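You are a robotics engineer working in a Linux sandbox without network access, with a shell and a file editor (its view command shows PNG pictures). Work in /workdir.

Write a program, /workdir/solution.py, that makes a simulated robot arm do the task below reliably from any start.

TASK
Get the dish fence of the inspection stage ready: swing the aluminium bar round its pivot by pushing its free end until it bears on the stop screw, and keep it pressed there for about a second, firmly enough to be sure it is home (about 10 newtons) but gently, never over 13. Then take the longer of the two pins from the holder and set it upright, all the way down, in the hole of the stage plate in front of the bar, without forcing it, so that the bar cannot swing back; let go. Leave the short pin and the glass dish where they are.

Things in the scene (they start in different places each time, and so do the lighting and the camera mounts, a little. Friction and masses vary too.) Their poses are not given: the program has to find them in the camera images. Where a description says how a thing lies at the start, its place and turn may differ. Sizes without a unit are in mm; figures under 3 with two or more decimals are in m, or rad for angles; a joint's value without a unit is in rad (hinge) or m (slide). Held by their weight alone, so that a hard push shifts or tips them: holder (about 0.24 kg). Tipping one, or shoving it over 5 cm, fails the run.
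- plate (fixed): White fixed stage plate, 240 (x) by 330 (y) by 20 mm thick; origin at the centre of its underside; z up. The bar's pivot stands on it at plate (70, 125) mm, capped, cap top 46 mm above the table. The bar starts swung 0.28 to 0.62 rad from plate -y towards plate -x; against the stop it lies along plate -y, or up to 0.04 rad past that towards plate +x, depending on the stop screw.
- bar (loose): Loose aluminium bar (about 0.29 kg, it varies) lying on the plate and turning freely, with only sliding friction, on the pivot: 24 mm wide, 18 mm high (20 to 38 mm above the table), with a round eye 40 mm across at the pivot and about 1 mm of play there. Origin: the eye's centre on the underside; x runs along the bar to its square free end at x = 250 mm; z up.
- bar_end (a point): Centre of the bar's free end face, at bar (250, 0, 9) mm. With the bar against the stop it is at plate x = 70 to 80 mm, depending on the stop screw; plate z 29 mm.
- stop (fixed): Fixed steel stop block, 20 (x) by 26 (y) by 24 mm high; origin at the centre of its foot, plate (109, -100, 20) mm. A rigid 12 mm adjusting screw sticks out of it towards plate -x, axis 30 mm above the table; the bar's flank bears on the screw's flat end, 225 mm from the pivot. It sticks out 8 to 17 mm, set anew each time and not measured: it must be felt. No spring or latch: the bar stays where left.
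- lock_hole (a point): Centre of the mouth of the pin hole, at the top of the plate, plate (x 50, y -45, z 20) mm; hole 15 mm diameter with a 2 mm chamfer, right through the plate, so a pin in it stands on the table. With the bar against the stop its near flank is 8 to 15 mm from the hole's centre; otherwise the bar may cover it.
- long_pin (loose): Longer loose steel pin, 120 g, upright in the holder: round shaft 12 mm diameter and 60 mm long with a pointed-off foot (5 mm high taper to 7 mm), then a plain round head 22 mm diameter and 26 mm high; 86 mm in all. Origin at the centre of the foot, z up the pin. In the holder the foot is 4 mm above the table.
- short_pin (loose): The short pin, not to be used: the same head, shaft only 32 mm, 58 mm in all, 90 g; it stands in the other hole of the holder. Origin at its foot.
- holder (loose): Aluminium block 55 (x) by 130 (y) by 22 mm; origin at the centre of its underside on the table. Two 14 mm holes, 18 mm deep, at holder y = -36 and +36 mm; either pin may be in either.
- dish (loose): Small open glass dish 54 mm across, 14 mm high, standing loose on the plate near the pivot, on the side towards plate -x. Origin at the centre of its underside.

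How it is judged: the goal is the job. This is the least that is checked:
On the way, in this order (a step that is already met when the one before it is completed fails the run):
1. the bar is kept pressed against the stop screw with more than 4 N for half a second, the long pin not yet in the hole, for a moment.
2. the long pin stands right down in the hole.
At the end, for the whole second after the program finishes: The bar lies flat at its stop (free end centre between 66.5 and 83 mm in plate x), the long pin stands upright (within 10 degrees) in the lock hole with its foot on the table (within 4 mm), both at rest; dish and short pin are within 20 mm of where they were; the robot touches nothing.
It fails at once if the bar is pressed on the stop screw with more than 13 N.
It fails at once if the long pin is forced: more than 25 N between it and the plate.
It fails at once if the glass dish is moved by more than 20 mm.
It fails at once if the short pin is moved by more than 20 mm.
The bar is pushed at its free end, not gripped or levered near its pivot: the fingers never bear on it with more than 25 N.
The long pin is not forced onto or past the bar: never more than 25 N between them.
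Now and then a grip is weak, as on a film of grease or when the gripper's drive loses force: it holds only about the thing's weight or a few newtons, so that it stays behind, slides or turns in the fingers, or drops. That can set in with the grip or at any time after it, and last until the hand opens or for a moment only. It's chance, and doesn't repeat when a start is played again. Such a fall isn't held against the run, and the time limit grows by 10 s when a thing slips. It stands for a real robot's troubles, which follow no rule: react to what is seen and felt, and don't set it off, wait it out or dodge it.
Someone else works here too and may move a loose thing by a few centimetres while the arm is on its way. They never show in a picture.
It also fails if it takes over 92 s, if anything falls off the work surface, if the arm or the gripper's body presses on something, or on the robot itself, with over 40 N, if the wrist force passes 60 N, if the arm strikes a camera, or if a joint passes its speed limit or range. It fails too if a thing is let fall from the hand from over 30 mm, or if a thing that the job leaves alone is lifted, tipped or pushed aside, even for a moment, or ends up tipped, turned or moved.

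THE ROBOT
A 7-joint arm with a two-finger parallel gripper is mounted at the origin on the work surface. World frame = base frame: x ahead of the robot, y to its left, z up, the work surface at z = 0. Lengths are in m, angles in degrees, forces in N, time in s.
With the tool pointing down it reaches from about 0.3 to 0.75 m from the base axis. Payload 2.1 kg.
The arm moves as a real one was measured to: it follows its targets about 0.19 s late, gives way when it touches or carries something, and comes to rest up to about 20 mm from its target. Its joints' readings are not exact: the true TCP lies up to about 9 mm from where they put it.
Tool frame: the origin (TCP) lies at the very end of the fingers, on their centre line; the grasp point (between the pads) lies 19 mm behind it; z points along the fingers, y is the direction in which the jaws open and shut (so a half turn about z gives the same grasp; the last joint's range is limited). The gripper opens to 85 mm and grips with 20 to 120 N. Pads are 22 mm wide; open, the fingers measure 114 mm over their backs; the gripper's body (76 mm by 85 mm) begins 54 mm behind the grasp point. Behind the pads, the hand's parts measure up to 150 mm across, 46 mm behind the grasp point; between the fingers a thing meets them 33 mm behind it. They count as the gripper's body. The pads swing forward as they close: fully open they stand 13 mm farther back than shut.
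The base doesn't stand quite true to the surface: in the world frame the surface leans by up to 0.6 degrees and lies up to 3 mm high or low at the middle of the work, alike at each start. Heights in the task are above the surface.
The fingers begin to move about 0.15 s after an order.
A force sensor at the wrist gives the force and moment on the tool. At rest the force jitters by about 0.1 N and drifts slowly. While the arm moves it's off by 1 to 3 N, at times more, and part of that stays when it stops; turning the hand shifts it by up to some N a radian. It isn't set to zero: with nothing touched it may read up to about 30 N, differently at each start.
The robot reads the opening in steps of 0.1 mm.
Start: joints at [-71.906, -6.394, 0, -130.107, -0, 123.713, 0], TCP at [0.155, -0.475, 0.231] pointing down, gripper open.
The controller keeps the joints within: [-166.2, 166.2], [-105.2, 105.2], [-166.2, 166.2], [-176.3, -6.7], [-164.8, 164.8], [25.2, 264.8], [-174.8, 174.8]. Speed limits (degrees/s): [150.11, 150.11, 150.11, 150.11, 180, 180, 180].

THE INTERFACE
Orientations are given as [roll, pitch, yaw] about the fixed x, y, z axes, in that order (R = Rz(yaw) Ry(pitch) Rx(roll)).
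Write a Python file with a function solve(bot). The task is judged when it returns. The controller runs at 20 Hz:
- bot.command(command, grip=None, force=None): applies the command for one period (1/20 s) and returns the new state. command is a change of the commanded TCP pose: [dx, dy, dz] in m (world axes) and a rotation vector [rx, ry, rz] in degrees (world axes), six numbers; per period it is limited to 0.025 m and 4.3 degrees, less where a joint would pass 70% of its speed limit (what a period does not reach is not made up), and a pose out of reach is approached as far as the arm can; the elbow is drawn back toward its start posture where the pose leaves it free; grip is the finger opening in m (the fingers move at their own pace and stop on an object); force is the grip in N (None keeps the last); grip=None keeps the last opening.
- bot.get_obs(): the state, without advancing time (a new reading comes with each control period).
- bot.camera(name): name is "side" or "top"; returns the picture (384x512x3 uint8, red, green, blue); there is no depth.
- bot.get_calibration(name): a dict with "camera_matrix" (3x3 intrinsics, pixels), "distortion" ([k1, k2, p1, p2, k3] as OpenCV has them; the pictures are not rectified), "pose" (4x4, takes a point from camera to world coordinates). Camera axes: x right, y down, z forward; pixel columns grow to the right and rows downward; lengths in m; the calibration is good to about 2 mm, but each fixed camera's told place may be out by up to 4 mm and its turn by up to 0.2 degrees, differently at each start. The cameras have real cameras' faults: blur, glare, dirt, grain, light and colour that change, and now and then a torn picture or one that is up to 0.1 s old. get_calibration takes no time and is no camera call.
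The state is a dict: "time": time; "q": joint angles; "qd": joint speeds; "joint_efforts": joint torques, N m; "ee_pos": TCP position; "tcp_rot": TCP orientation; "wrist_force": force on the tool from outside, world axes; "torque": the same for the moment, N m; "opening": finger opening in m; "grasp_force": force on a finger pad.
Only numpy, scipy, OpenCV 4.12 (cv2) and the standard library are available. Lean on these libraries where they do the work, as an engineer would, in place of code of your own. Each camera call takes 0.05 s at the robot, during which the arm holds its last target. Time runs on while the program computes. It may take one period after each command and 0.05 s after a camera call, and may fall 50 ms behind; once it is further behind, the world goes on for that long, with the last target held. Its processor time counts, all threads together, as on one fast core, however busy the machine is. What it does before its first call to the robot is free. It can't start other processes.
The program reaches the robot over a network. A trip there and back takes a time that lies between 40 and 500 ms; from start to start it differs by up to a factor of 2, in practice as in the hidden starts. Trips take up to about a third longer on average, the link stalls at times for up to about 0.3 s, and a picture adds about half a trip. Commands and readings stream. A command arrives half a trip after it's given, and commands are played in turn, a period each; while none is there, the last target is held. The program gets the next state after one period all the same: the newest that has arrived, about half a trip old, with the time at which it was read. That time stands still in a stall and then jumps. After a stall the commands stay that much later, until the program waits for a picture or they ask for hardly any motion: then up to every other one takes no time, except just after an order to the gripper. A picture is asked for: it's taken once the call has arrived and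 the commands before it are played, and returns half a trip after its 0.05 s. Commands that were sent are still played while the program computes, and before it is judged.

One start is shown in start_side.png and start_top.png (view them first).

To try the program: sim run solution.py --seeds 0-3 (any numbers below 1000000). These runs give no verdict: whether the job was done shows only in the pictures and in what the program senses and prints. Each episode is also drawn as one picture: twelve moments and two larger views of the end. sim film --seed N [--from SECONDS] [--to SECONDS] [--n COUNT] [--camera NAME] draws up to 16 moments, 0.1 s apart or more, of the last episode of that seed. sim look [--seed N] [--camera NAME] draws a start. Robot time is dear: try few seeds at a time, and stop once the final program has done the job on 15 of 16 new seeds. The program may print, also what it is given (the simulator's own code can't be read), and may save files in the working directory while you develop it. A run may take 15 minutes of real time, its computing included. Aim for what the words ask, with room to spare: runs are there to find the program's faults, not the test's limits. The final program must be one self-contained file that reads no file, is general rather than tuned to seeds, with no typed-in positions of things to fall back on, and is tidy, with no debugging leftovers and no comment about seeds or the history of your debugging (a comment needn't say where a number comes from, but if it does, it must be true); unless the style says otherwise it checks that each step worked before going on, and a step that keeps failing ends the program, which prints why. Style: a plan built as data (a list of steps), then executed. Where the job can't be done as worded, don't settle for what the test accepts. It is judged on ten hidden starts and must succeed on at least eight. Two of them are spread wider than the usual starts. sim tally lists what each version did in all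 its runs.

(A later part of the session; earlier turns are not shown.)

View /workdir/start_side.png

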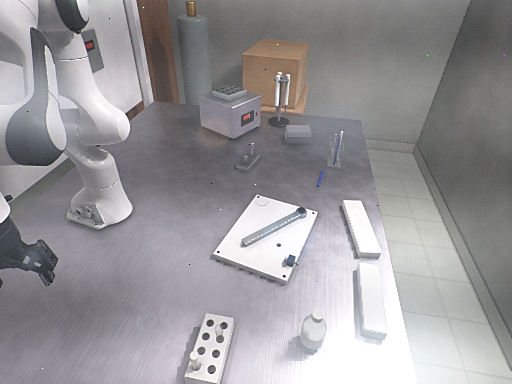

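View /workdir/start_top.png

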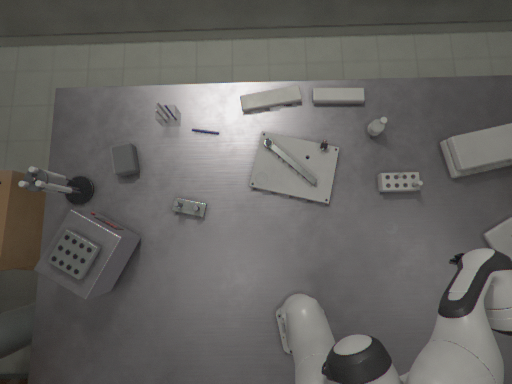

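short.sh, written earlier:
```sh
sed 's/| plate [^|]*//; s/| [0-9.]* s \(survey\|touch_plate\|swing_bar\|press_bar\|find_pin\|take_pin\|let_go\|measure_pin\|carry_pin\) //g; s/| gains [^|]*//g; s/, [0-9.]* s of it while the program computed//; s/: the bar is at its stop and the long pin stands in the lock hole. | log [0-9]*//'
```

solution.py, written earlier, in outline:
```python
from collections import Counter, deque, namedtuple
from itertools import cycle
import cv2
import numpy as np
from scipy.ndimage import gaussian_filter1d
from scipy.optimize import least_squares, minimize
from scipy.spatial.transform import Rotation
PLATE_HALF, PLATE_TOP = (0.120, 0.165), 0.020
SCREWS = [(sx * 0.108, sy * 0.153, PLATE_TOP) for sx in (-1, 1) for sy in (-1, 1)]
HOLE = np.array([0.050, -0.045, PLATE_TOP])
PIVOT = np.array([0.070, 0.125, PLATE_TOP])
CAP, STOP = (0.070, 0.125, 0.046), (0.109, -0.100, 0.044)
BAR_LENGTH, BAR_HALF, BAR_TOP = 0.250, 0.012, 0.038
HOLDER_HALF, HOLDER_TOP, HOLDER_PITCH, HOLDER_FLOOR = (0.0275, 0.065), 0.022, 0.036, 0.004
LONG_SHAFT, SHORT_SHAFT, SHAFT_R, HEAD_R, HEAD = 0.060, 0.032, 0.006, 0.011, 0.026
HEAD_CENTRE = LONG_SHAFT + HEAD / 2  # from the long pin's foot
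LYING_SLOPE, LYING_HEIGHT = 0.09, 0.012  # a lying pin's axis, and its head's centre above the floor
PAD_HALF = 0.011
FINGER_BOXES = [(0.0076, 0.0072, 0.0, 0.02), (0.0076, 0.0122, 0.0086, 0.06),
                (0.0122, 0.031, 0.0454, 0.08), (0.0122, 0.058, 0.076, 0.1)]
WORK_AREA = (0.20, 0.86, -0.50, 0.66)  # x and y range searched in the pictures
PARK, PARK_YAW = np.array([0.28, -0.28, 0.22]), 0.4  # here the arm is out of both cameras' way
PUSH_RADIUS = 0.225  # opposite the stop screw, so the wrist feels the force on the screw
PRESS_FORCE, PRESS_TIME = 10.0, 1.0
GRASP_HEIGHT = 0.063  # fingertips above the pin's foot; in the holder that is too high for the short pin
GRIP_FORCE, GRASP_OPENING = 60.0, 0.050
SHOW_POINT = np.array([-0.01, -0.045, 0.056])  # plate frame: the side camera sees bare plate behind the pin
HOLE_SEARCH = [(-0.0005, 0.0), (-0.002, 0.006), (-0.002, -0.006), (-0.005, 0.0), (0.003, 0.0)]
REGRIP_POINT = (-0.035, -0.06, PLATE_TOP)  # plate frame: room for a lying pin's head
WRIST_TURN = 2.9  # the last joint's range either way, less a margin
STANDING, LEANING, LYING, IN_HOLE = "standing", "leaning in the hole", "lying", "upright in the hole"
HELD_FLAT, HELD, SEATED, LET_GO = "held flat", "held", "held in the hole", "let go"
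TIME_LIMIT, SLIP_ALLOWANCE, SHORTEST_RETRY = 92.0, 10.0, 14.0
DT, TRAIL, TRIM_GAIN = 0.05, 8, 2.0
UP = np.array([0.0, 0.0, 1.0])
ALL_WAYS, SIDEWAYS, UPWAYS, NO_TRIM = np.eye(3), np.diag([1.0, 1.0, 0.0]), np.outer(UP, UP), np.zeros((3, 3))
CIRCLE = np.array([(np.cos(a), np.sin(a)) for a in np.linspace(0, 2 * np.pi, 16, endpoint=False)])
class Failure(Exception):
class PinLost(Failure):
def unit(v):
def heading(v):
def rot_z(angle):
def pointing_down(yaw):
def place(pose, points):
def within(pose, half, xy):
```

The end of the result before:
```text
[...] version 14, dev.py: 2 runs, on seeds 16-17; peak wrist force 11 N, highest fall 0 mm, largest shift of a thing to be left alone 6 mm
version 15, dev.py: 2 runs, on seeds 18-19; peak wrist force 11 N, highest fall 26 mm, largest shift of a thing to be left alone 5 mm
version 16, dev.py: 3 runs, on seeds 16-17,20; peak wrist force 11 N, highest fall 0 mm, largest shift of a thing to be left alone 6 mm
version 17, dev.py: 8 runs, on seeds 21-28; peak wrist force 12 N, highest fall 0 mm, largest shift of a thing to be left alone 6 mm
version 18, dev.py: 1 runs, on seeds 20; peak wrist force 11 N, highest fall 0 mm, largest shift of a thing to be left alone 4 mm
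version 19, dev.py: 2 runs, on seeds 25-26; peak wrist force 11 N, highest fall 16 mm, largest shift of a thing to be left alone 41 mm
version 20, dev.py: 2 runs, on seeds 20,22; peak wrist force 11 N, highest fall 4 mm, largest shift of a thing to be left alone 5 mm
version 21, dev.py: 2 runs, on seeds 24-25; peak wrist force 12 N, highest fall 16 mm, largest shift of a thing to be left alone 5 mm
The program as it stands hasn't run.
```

```bash
cd /workdir && sed -n 245,460p solution.py
```

```text
        """Share of the contrast left unexplained. Faces go back to front; a list is one colour."""
        labels = np.zeros((self.shape[0] * self.FINE, self.shape[1] * self.FINE), np.uint8)
        for k, face in enumerate(faces, 1):
            for part in face if isinstance(face, list) else [face]:
                fill_hull(labels, (self.cam.project(part) - self.low + 0.5) * self.FINE - 0.5, k)
        masks = [cv2.resize((labels == k).astype(np.float32), self.shape[::-1], interpolation=cv2.INTER_AREA)
                 for k in range(1, len(faces) + 1)]
        soft = [cv2.GaussianBlur(mask, (0, 0), 0.7)[self.used] for mask in masks]
        return self.residual(np.vstack([self.smooth, soft])) / self.plain


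def edge_support(cam, image, faces, shifts):
    """For each of the world shifts, how well the faces' outlines lie on edges in the picture."""
    points, normals = [], []
    for face in faces:
        hull = cv2.convexHull(cam.project(face).astype(np.float32))[:, 0]
        for a, b in zip(hull, np.roll(hull, -1, 0)):
            count = int(2 * np.linalg.norm(b - a))
            points += [a + (b - a) * (k + 0.5) / count for k in range(count)]
            normals += [unit(b - a)[::-1] * (1, -1) for _ in range(count)]
    centre = np.vstack(faces).mean(0)
    uv = np.array(points) + (cam.project(centre + shifts) - cam.project(centre))[:, None]
    grey, step = cv2.GaussianBlur(np.sqrt(image.mean(2)), (0, 0), 0.5), 0.6 * np.array(normals)
    return np.sqrt(np.abs(pixels_at(grey, uv + step) - pixels_at(grey, uv - step))).mean(1)


def span(first, second, reach_first, reach_second, step):
    """A grid of shifts along two directions."""
    return np.array([a * first + b * second for a in np.arange(-reach_first, reach_first + 1e-6, step)
                     for b in np.arange(-reach_second, reach_second + 1e-6, step)])


# ----------------------------------------------------------- finding things
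def search_plate(cam, image):
    """Rough plate pose, from the pattern of its dark screws, hole, cap and stop."""
    step, grey = 0.003, log_grey(image)
    small, large = darkness(grey, 7), darkness(grey, 15)
    marks = [(p, small) for p in SCREWS + [HOLE]] + [(p, large) for p in (CAP, STOP)]
    maps = [np.sqrt(cv2.GaussianBlur(cam.sample(dark, table_grid(step, p[2])), (0, 0), 1.2).clip(0, 0.25))
            for p, dark in marks]
    grid, found = table_grid(step, 0.0), []
    for yaw in np.radians(np.arange(-60, 60.1, 1.5)):
        score = sum(np.log(shifted(m, (rot_z(yaw) @ p)[:2] / step) + 0.1) for m, (p, _) in zip(maps, marks))
        at = np.unravel_index(score.argmax(), score.shape)
        found.append((score[at], *grid[at][:2], yaw))
    return np.array(max(found)[1:])


def dark_spot(dark, uv, reach):
    """Centre and depth of the dark spot near a pixel."""
    v, u = np.mgrid[-6:7, -6:7] + np.round(uv[::-1]).astype(int)[:, None, None]
    patch = dark[v.clip(0, dark.shape[0] - 1), u.clip(0, dark.shape[1] - 1)]
    for _ in range(4):
        near = patch * np.clip(reach + 0.5 - np.hypot(u - uv[0], v - uv[1]), 0, 1)
        weight = np.maximum(near - 0.3 * near.max(), 1e-9)
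        uv = np.array([(weight * u).sum(), (weight * v).sum()]) / weight.sum()
    return uv, near.max()


def fit_plate(cam, image, pose):
    """Plate pose from the screws and the hole, and how many of those five agree with it."""
    dark, marks = darkness(log_grey(image), 7), np.array(SCREWS + [HOLE])
    for reach in (3.0, 2.2):
        spots = [dark_spot(dark, uv, reach) for uv in cam.project(place(pose, marks))]
        seen = np.array([uv for uv, _ in spots])
        clear = np.array([depth > 0.04 for _, depth in spots])

        def error(p):
            return ((cam.project(place(p, marks)) - seen) * clear[:, None]).ravel()

        pose = least_squares(error, pose, loss="cauchy", f_scale=0.4, x_scale=[0.003, 0.003, 0.02]).x
    return pose, int((clear & (np.linalg.norm(error(pose).reshape(-1, 2), axis=1) < 1.0)).sum())


def find_bar(cams, images, plate):
    """The bar's swing from plate -y, from the straight edges along its flanks."""
    swings, along = np.arange(-0.10, 0.85, 0.004), np.linspace(0.06, 0.24, 40)

    def lines(y):
        points = np.c_[along, np.full(len(along), y), np.full(len(along), BAR_TOP)]
        return np.array([place(bar_pose(plate, swing), points) for swing in swings])

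    score = 0.0
    for side in (-1, 1):
        inner, outer = lines(side * (BAR_HALF - 0.002)), lines(side * (BAR_HALF + 0.002))
        for name, image in images.items():
            grey = log_grey(image)
            edge = cams[name].sample(grey, inner) - cams[name].sample(grey, outer)
            score = score + np.sqrt(np.abs(np.median(edge, 1)) + 1e-3)
    return swings[score.argmax()]


def search_holder(cam, image, plate):
    """Rough holder pose: a rectangle of its size, brighter than the table, left of the plate."""
    step = 0.003
    grid = table_grid(step, HOLDER_TOP)
    xy = grid[..., :2]
    allowed = (~within(plate, np.add(PLATE_HALF, 0.02), xy) & (np.linalg.norm(xy, axis=-1) < 0.8)
               & (xy[..., 1] > plate[1] - 0.05))
    gx, gy = np.gradient(cv2.GaussianBlur(cam.sample(log_grey(image), grid), (0, 0), 0.8))
    found = []
    for yaw in np.radians(np.arange(-90, 90, 6)):
        axes, score = rot_z(yaw)[:2, :2].T, 0.0
        for a in (0, 1):
            slope = (gx * float(axes[a, 0]) + gy * float(axes[a, 1])).clip(-0.04, 0.04)
            end = axes[1 - a][::-1] * 0.9 * HOLDER_HALF[1 - a] / step
            kernel = np.zeros((45, 45), np.float32)
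            cv2.line(kernel, np.round(22 - end).astype(int), np.round(22 + end).astype(int), 1.0)
            edge = cv2.filter2D(slope, -1, kernel / kernel.sum())
            for sign in (-1, 1):
                score = score + np.sqrt(np.maximum(-sign * shifted(edge, sign * axes[a] * HOLDER_HALF[a] / step), 0))
        at = np.unravel_index((score * allowed).argmax(), allowed.shape)
        found.append((score[at], *xy[at], yaw))
    if max(found)[0] < 0.55:
        raise Failure("the holder is not to be seen")
    return np.array(max(found)[1:])


def long_pin_side(cam, image, holder):
    """Which hole has the long pin: in the far hole its head shows above everything else."""
    far = max((-1, 1), key=lambda side: np.linalg.norm(holder_seat(holder, side) - cam.origin))

    def head(side, shaft):
        return pin_faces(holder_seat(holder, side), shaft)[1:]

    edges, tall = edge_strength(image), head(far, LONG_SHAFT)
    free = ~cam.mask(image, holder_faces(cam, holder, -far), 2)
    table = np.median(edges[free & cam.mask(image, tall, 7) & ~cam.mask(image, tall, 3)])
    others = cam.mask(image, head(far, SHORT_SHAFT) + head(-far, SHORT_SHAFT) + head(-far, LONG_SHAFT))
    share = (edges[free & cam.mask(image, tall)].mean() - table) / (edges[others].mean() - table)
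    note("share", share)
    return far if share > 0.27 else -far


def find_holder(cams, images, plate, long_side=None):
    """The holder's pose and, unless that is known, the side with the long pin."""
    top, side = cams["top"], cams["side"]
    holder = search_holder(top, images["top"], plate)
    patch = Patch(top, images["top"], np.vstack(holder_faces(top, holder, 1)), 6)
    holder, _ = polish(lambda pose: patch.misfit(holder_faces(top, pose, 1)), holder, [0.003, 0.003, 0.04])
    long_side = long_side or long_pin_side(side, images["side"], holder)
    level = span(*np.eye(3)[:2], 0.006, 0.006, 0.001)
    upright = span(side.across(holder_seat(holder, long_side)), UP, 0.008, 0.004, 0.0005)
    for name, shifts in (("top", level), ("side", upright)):
        support = edge_support(cams[name], images[name], holder_faces(cams[name], holder, long_side), shifts)
        holder[:2] += shifts[support.argmax(), :2]
    return holder, long_side


def unmoved(cam, image, before, faces):
    """Whether what the faces stand for still shows where it did in the earlier picture."""
    uv, reach = cam.project(np.vstack(faces)), 10
    (u0, v0), (u1, v1) = np.floor(uv.min(0)).astype(int), np.ceil(uv.max(0)).astype(int) + 1
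    match = cv2.matchTemplate(edge_strength(image)[v0 - reach:v1 + reach, u0 - reach:u1 + reach],
                              edge_strength(before)[v0:v1, u0:u1], cv2.TM_CCOEFF_NORMED)
    note("match", match[reach, reach], match.max())
    return match[reach, reach] > max(0.5, match.max() - 0.02)


def find_fingers(cam, image, before, tcp, rot, opening, reach):
    """The level shift of the fingers from where they are expected, and the misfit there."""
    parts = finger_parts(rot, opening)
    near = cam.mask(image, [part + tcp for part in parts[:2]], 5)
    around = cam.mask(image, [part + tcp for part in parts[:2]], 12) & ~cam.mask(image, [part + tcp for part in parts], 5)
    now, then = (cv2.GaussianBlur(picture.mean(2), (0, 0), 0.5) for picture in (image, before))
    then = then * np.median((now[around] + 1) / (then[around] + 1))
    black = np.percentile(now[near], 8)
    cover = np.clip((then - now) / np.maximum(then - black, 12.0), 0.3, 0.8)  # shadows and gloss are cut off
    silhouette = (10 * (1 - cover)) ** 2

    def cost_near(centre, margin):
        patch = Patch(cam, silhouette, np.vstack(parts[:2]) + tcp + (*centre, 0.0), margin, terms=1)
        return lambda shift: patch.misfit([[part + tcp + (*shift, 0.0) for part in parts]])

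    rough = min(span(*np.eye(2), 0.6 * reach, reach, 0.004), key=cost_near((0.0, 0.0), 5))
    shift, misfit = polish(cost_near(rough, 4), rough, [0.002, 0.003])
    return np.r_[shift, 0.0], misfit


def find_held_pin(cam, image, before, foot, axis, fingers, jaws_across):
    """Foot and axis of the pin in the hand, as expected unless its shaft shows clearly elsewhere.

    Between the jaws the head is centred, so a shaft off to the side means the pin sits askew;
    along the pads it means that the whole pin is off to the side.
    """
    ratio, across, hidden = change(image, before), cam.across(foot), cam.mask(image, fingers, 3)
    head = foot + HEAD_CENTRE * axis

    def pose(aside, slide):
        if jaws_across:
            askew = unit(0.05 * axis - aside * across)
            return head - (HEAD_CENTRE + slide) * askew, askew
        return foot + aside * across - slide * axis, axis

    def misfit_within(guesses, margin):
        points = np.vstack([[tip, tip + 0.04 * up] for tip, up in (pose(*p) for p in guesses)])
        patch = Patch(cam, ratio, points, margin, hidden=hidden)
        return lambda p: patch.misfit([pin_faces(pose(*p)[0], axis=pose(*p)[1])[:1]])

    guesses = [(aside, slide) for aside in np.arange(-0.009, 0.0091, 0.003) for slide in (-0.01, 0.0, 0.01, 0.02)]
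    rough = min(guesses, key=misfit_within(guesses, 4))
    (aside, slide), misfit = polish(misfit_within([rough], 5), rough, [0.002, 0.004])
    note("held", aside, slide, misfit)
    if misfit > 0.85:
        return foot, axis
    seen_foot, seen_axis = pose(aside, slide if abs(slide) > 0.007 else 0.0)
    return seen_foot, seen_axis if abs(aside) > 0.0015 else axis


def novelty(image, before):
    """How clearly each pixel differs from the earlier picture, from 0 to 1."""
    difference = cv2.GaussianBlur(np.sqrt(image) - np.sqrt(before), (0, 0), 0.7)
    coarse = cv2.medianBlur(np.clip(128 + 20 * difference, 0, 255).astype(np.uint8), 25)
    size = np.linalg.norm(difference - (coarse.astype(np.float32) - 128) / 20, axis=2)
    return size ** 2 / (size ** 2 + max(4 * np.median(size), 0.3) ** 2)
```

```bash
cd /workdir && sed -n 660,735p solution.py; cat short.sh fmt.py
```

```text
        return np.median(pictures, 0).astype(np.float32)


# ---------------------------------------------------------------------- job
def note(*words):
    print("      ", *[np.round(w, 4) if not isinstance(w, str) else w for w in words])


class Job:
    """What is known of the scene, in the top camera's world, and the steps that act on it."""

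    def __init__(self, bot):
        self.arm = Arm(bot)
        self.cams = {name: Camera(bot.get_calibration(name)) for name in ("top", "side")}
        self.offset = np.zeros(3)  # the arm's reading less the place in the pictures
        self.views = None  # the latest pictures with the arm out of the way
        self.bare = None  # such pictures with the pin still in the holder
        self.plate = self.swing = self.holder = self.long_side = None
        self.pin = STANDING
        self.seat = self.surroundings = None  # a standing pin's foot, and the faces to know it by
        self.lying = self.floor = None  # a lying pin's pose, and the height it lies on
        self.foot = self.axis = None  # a held pin, in the tool frame
        self.jaw_line = None  # the direction that the jaws keep while they hold it
        self.lean = np.zeros(3)  # how far a standing pin's head is off the upright
        self.handled = self.grasped_air = False
        self.search = cycle(HOLE_SEARCH)

    def on_plate(self, point):
        return place(self.plate, point) + self.offset

    def beside_bar(self, swing, gap, height):
        return place(bar_pose(self.plate, swing), (PUSH_RADIUS, -BAR_HALF - PAD_HALF - gap, height)) + self.offset

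    def facing_camera(self, point, turn=0.0):
        """Pointing down with the jaws along the side camera's line of sight, then turned."""
        return pointing_down(heading(self.cams["side"].across(point)) + turn)

    def stand_back(self):
        """Take the arm out of the cameras' way, unless it is, and take new pictures."""
        arm = self.arm
        if (arm.goal[:2] > PARK[:2] + 0.01).any():
            clear = arm.goal + max(0.0, 0.17 - arm.goal[2]) * UP
            unwound = pointing_down(heading(clear))
            if (unwound * arm.goal_rot.inv()).magnitude() > 2.0 or arm.rot.apply(UP)[2] > -0.9:
                arm.move(clear)
                arm.move(clear, rot=unwound)
            arm.move(clear, PARK, rot=pointing_down(PARK_YAW), speed=0.45)
            arm.wait(0.2)
        self.views = {name: arm.look(name) for name in self.cams}

    def see_fingers(self, reach):
        """How far the side camera shows the fingers from where they should be; None if unclear."""
        arm = self.arm
        arm.wait(0.5)
        picture = arm.look("side")
        shift, misfit = find_fingers(self.cams["side"], picture, self.views["side"], arm.pos - self.offset,
                                     arm.rot, arm.opening, reach)
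        note("fingers", shift, misfit)
        return picture, shift if misfit < 0.7 else None

    def grasp(self, foot, axis):
        """Shut the fingers on the head of the pin that has this foot and axis."""
        arm, self.handled = self.arm, True
        for _ in range(2):
            arm.jaws(0.0)
            note("grasp", arm.opening, arm.squeeze, arm.force, arm.pos - arm.goal)
            on_head, self.grasped_air = abs(arm.opening - 2 * HEAD_R) < 0.005, arm.opening < 0.004
            if on_head and arm.squeeze > GRIP_FORCE / 2:
                arm.carrying, self.jaw_line = True, arm.goal_rot.apply((0, 1, 0))
                self.foot, self.axis = arm.rot.inv().apply([foot + self.offset - arm.pos, axis])
                return
            arm.jaws(GRASP_OPENING)
            if not on_head:
                break
        raise Failure("the fingers do not grip the pin's head")

sed 's/| plate [^|]*//; s/| [0-9.]* s \(survey\|touch_plate\|swing_bar\|press_bar\|find_pin\|take_pin\|let_go\|measure_pin\|carry_pin\) //g; s/| gains [^|]*//g; s/, [0-9.]* s of it while the program computed//; s/: the bar is at its stop and the long pin stands in the lock hole. | log [0-9]*//'
import sys,re
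for l in sys.stdin:
    l=re.sub(r'\s+',' ',l.strip()).replace("peaks (forces smoothed over 0.04 s; joint_speed as a share of its limit):","")
    print(('\n\n' if l.startswith('seed') else ' | ')+l,end='')
```

```bash
cd /workdir && cp solution.py before_cleanup.py && cat sh.py; ls -lt data | head -30; cat > t14.py <<'P'
from sh import *
import solution as S
def med(P):return np.median([p[1] for p in P],0).astype(np.float32)
for s in sys.argv[1:]:
    d=load(s);j=d['job'];c=d['cams']['side']
    try:
        B=med(pics(d,'check_bar','side')[:3]);P=pics(d,'reach_pin','side');F=holder_faces(c,j['holder'],j['long_side'])
        print(s,len(P))
        for k in (0,3): unmoved(c,med(P[k:k+3]),B,F)
    except Exception as e: print(s,e)
P
python3 t14.py 5 7 11 13 14 15 16 17 21 22 23 24 25 26 27 28
```

```text
import sys,pickle
from solution import *
def load(s):
    d=pickle.load(open(f'data/run{s}.pkl','rb'));d['cams']={n:Camera(c) for n,c in d['cal'].items()};d['cams']['side'].origin=d['side_origin'];return d
def pics(d,step,cam='side'):return [(o,im.astype(np.float32)) for n,m,o,im in d['pics'] if m==step and n==cam]
def zoom(c,im,P,faces=(),w=22,up=28,dn=14,k=8,norm=True):
    u,v=c.project(P).astype(int);z=im[v-up:v+dn,u-w:u+w]
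    if norm:z=(z-z.min())/np.ptp(z)*255
    z=cv2.resize(z.clip(0,255).astype(np.uint8),None,fx=k,fy=k,interpolation=cv2.INTER_CUBIC)
    for fa in faces:cv2.polylines(z,[cv2.convexHull(((c.project(fa)-[u-w,v-up]+.5)*k).astype(np.int32))],True,(255,0,0))
    cv2.circle(z,((c.project(P)-[u-w,v-up]+.5)*k).astype(int),2,(0,255,0),-1);return z
def sheet(V,n=4,f='z.png'):
    V=V+[V[0]*0]*(-len(V)%n);cv2.imwrite(f,np.vstack([np.hstack(V[k:k+n]) for k in range(0,len(V),n)])[...,::-1])
total 617292
-rw-r--r-- 1 agent agent 23266784 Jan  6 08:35 run26.pkl
-rw-r--r-- 1 agent agent 17914610 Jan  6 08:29 run28.pkl
-rw-r--r-- 1 agent agent 17923573 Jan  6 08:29 run27.pkl
-rw-r--r-- 1 agent agent 17913490 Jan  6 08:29 run25.pkl
-rw-r--r-- 1 agent agent 17906770 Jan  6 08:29 old26_9077.pkl
-rw-r--r-- 1 agent agent 17927829 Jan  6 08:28 run22.pkl
-rw-r--r-- 1 agent agent 17913045 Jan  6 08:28 run21.pkl
-rw-r--r-- 1 agent agent 17923122 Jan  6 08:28 run23.pkl
-rw-r--r-- 1 agent agent 17905877 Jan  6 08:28 run24.pkl
-rw-r--r-- 1 agent agent 25126625 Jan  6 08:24 run20.pkl
-rw-r--r-- 1 agent agent 21534165 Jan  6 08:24 run16.pkl
-rw-r--r-- 1 agent agent 21608894 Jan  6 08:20 run18.pkl
-rw-r--r-- 1 agent agent 17908774 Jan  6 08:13 run14.pkl
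-rw-r--r-- 1 agent agent 17910115 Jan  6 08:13 run15.pkl
-rw-r--r-- 1 agent agent 25135382 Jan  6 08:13 run5.pkl
-rw-r--r-- 1 agent agent 17921766 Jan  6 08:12 run13.pkl
-rw-r--r-- 1 agent agent 17916835 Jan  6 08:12 run7.pkl
-rw-r--r-- 1 agent agent 17916614 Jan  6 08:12 run11.pkl
-rw-r--r-- 1 agent agent  3645682 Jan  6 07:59 run3.pkl
-rw-r--r-- 1 agent agent 17916641 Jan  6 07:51 run4.pkl
-rw-r--r-- 1 agent agent 17904389 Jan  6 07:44 run12.pkl
-rw-r--r-- 1 agent agent 33873096 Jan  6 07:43 run10.pkl
-rw-r--r-- 1 agent agent 17933285 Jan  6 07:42 run8.pkl
-rw-r--r-- 1 agent agent 17907522 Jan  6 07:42 run9.pkl
-rw-r--r-- 1 agent agent 19678757 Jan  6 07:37 run6.pkl
-rw-r--r-- 1 agent agent 19679877 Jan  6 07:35 run2.pkl
-rw-r--r-- 1 agent agent 11372574 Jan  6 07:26 run1.pkl
-rw-r--r-- 1 agent agent 11368542 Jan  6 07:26 run0.pkl
-rw-r--r-- 1 agent agent 28315180 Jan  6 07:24 tips.pkl
5 6
       match 0.9546 0.9546
       match 0.9196 0.9196
7 6
       match 0.9977 0.9977
       match 0.9698 0.9698
11 6
       match 0.9385 0.9385
       match 0.6409 0.6409
13 6
       match 0.9941 0.9941
       match 0.8341 0.8341
14 6
       match 0.9893 0.9893
       match 0.6257 0.6257
15 6
       match 0.9944 0.9944
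       match 0.9821 0.9821
16 6
       match 0.992 0.992
       match 0.9566 0.9566
Traceback (most recent call last):
  File "/workdir/t14.py", line 5, in <module>
    d=load(s);j=d['job'];c=d['cams']['side']
  File "/workdir/sh.py", line 4, in load
    d=pickle.load(open(f'data/run{s}.pkl','rb'));d['cams']={n:Camera(c) for n,c in d['cal'].items()};d['cams']['side'].origin=d['side_origin'];return d
                  ~~~~^^^^^^^^^^^^^^^^^^^^^^^^^
FileNotFoundError: [Errno 2] No such file or directory: 'data/run17.pkl'
```

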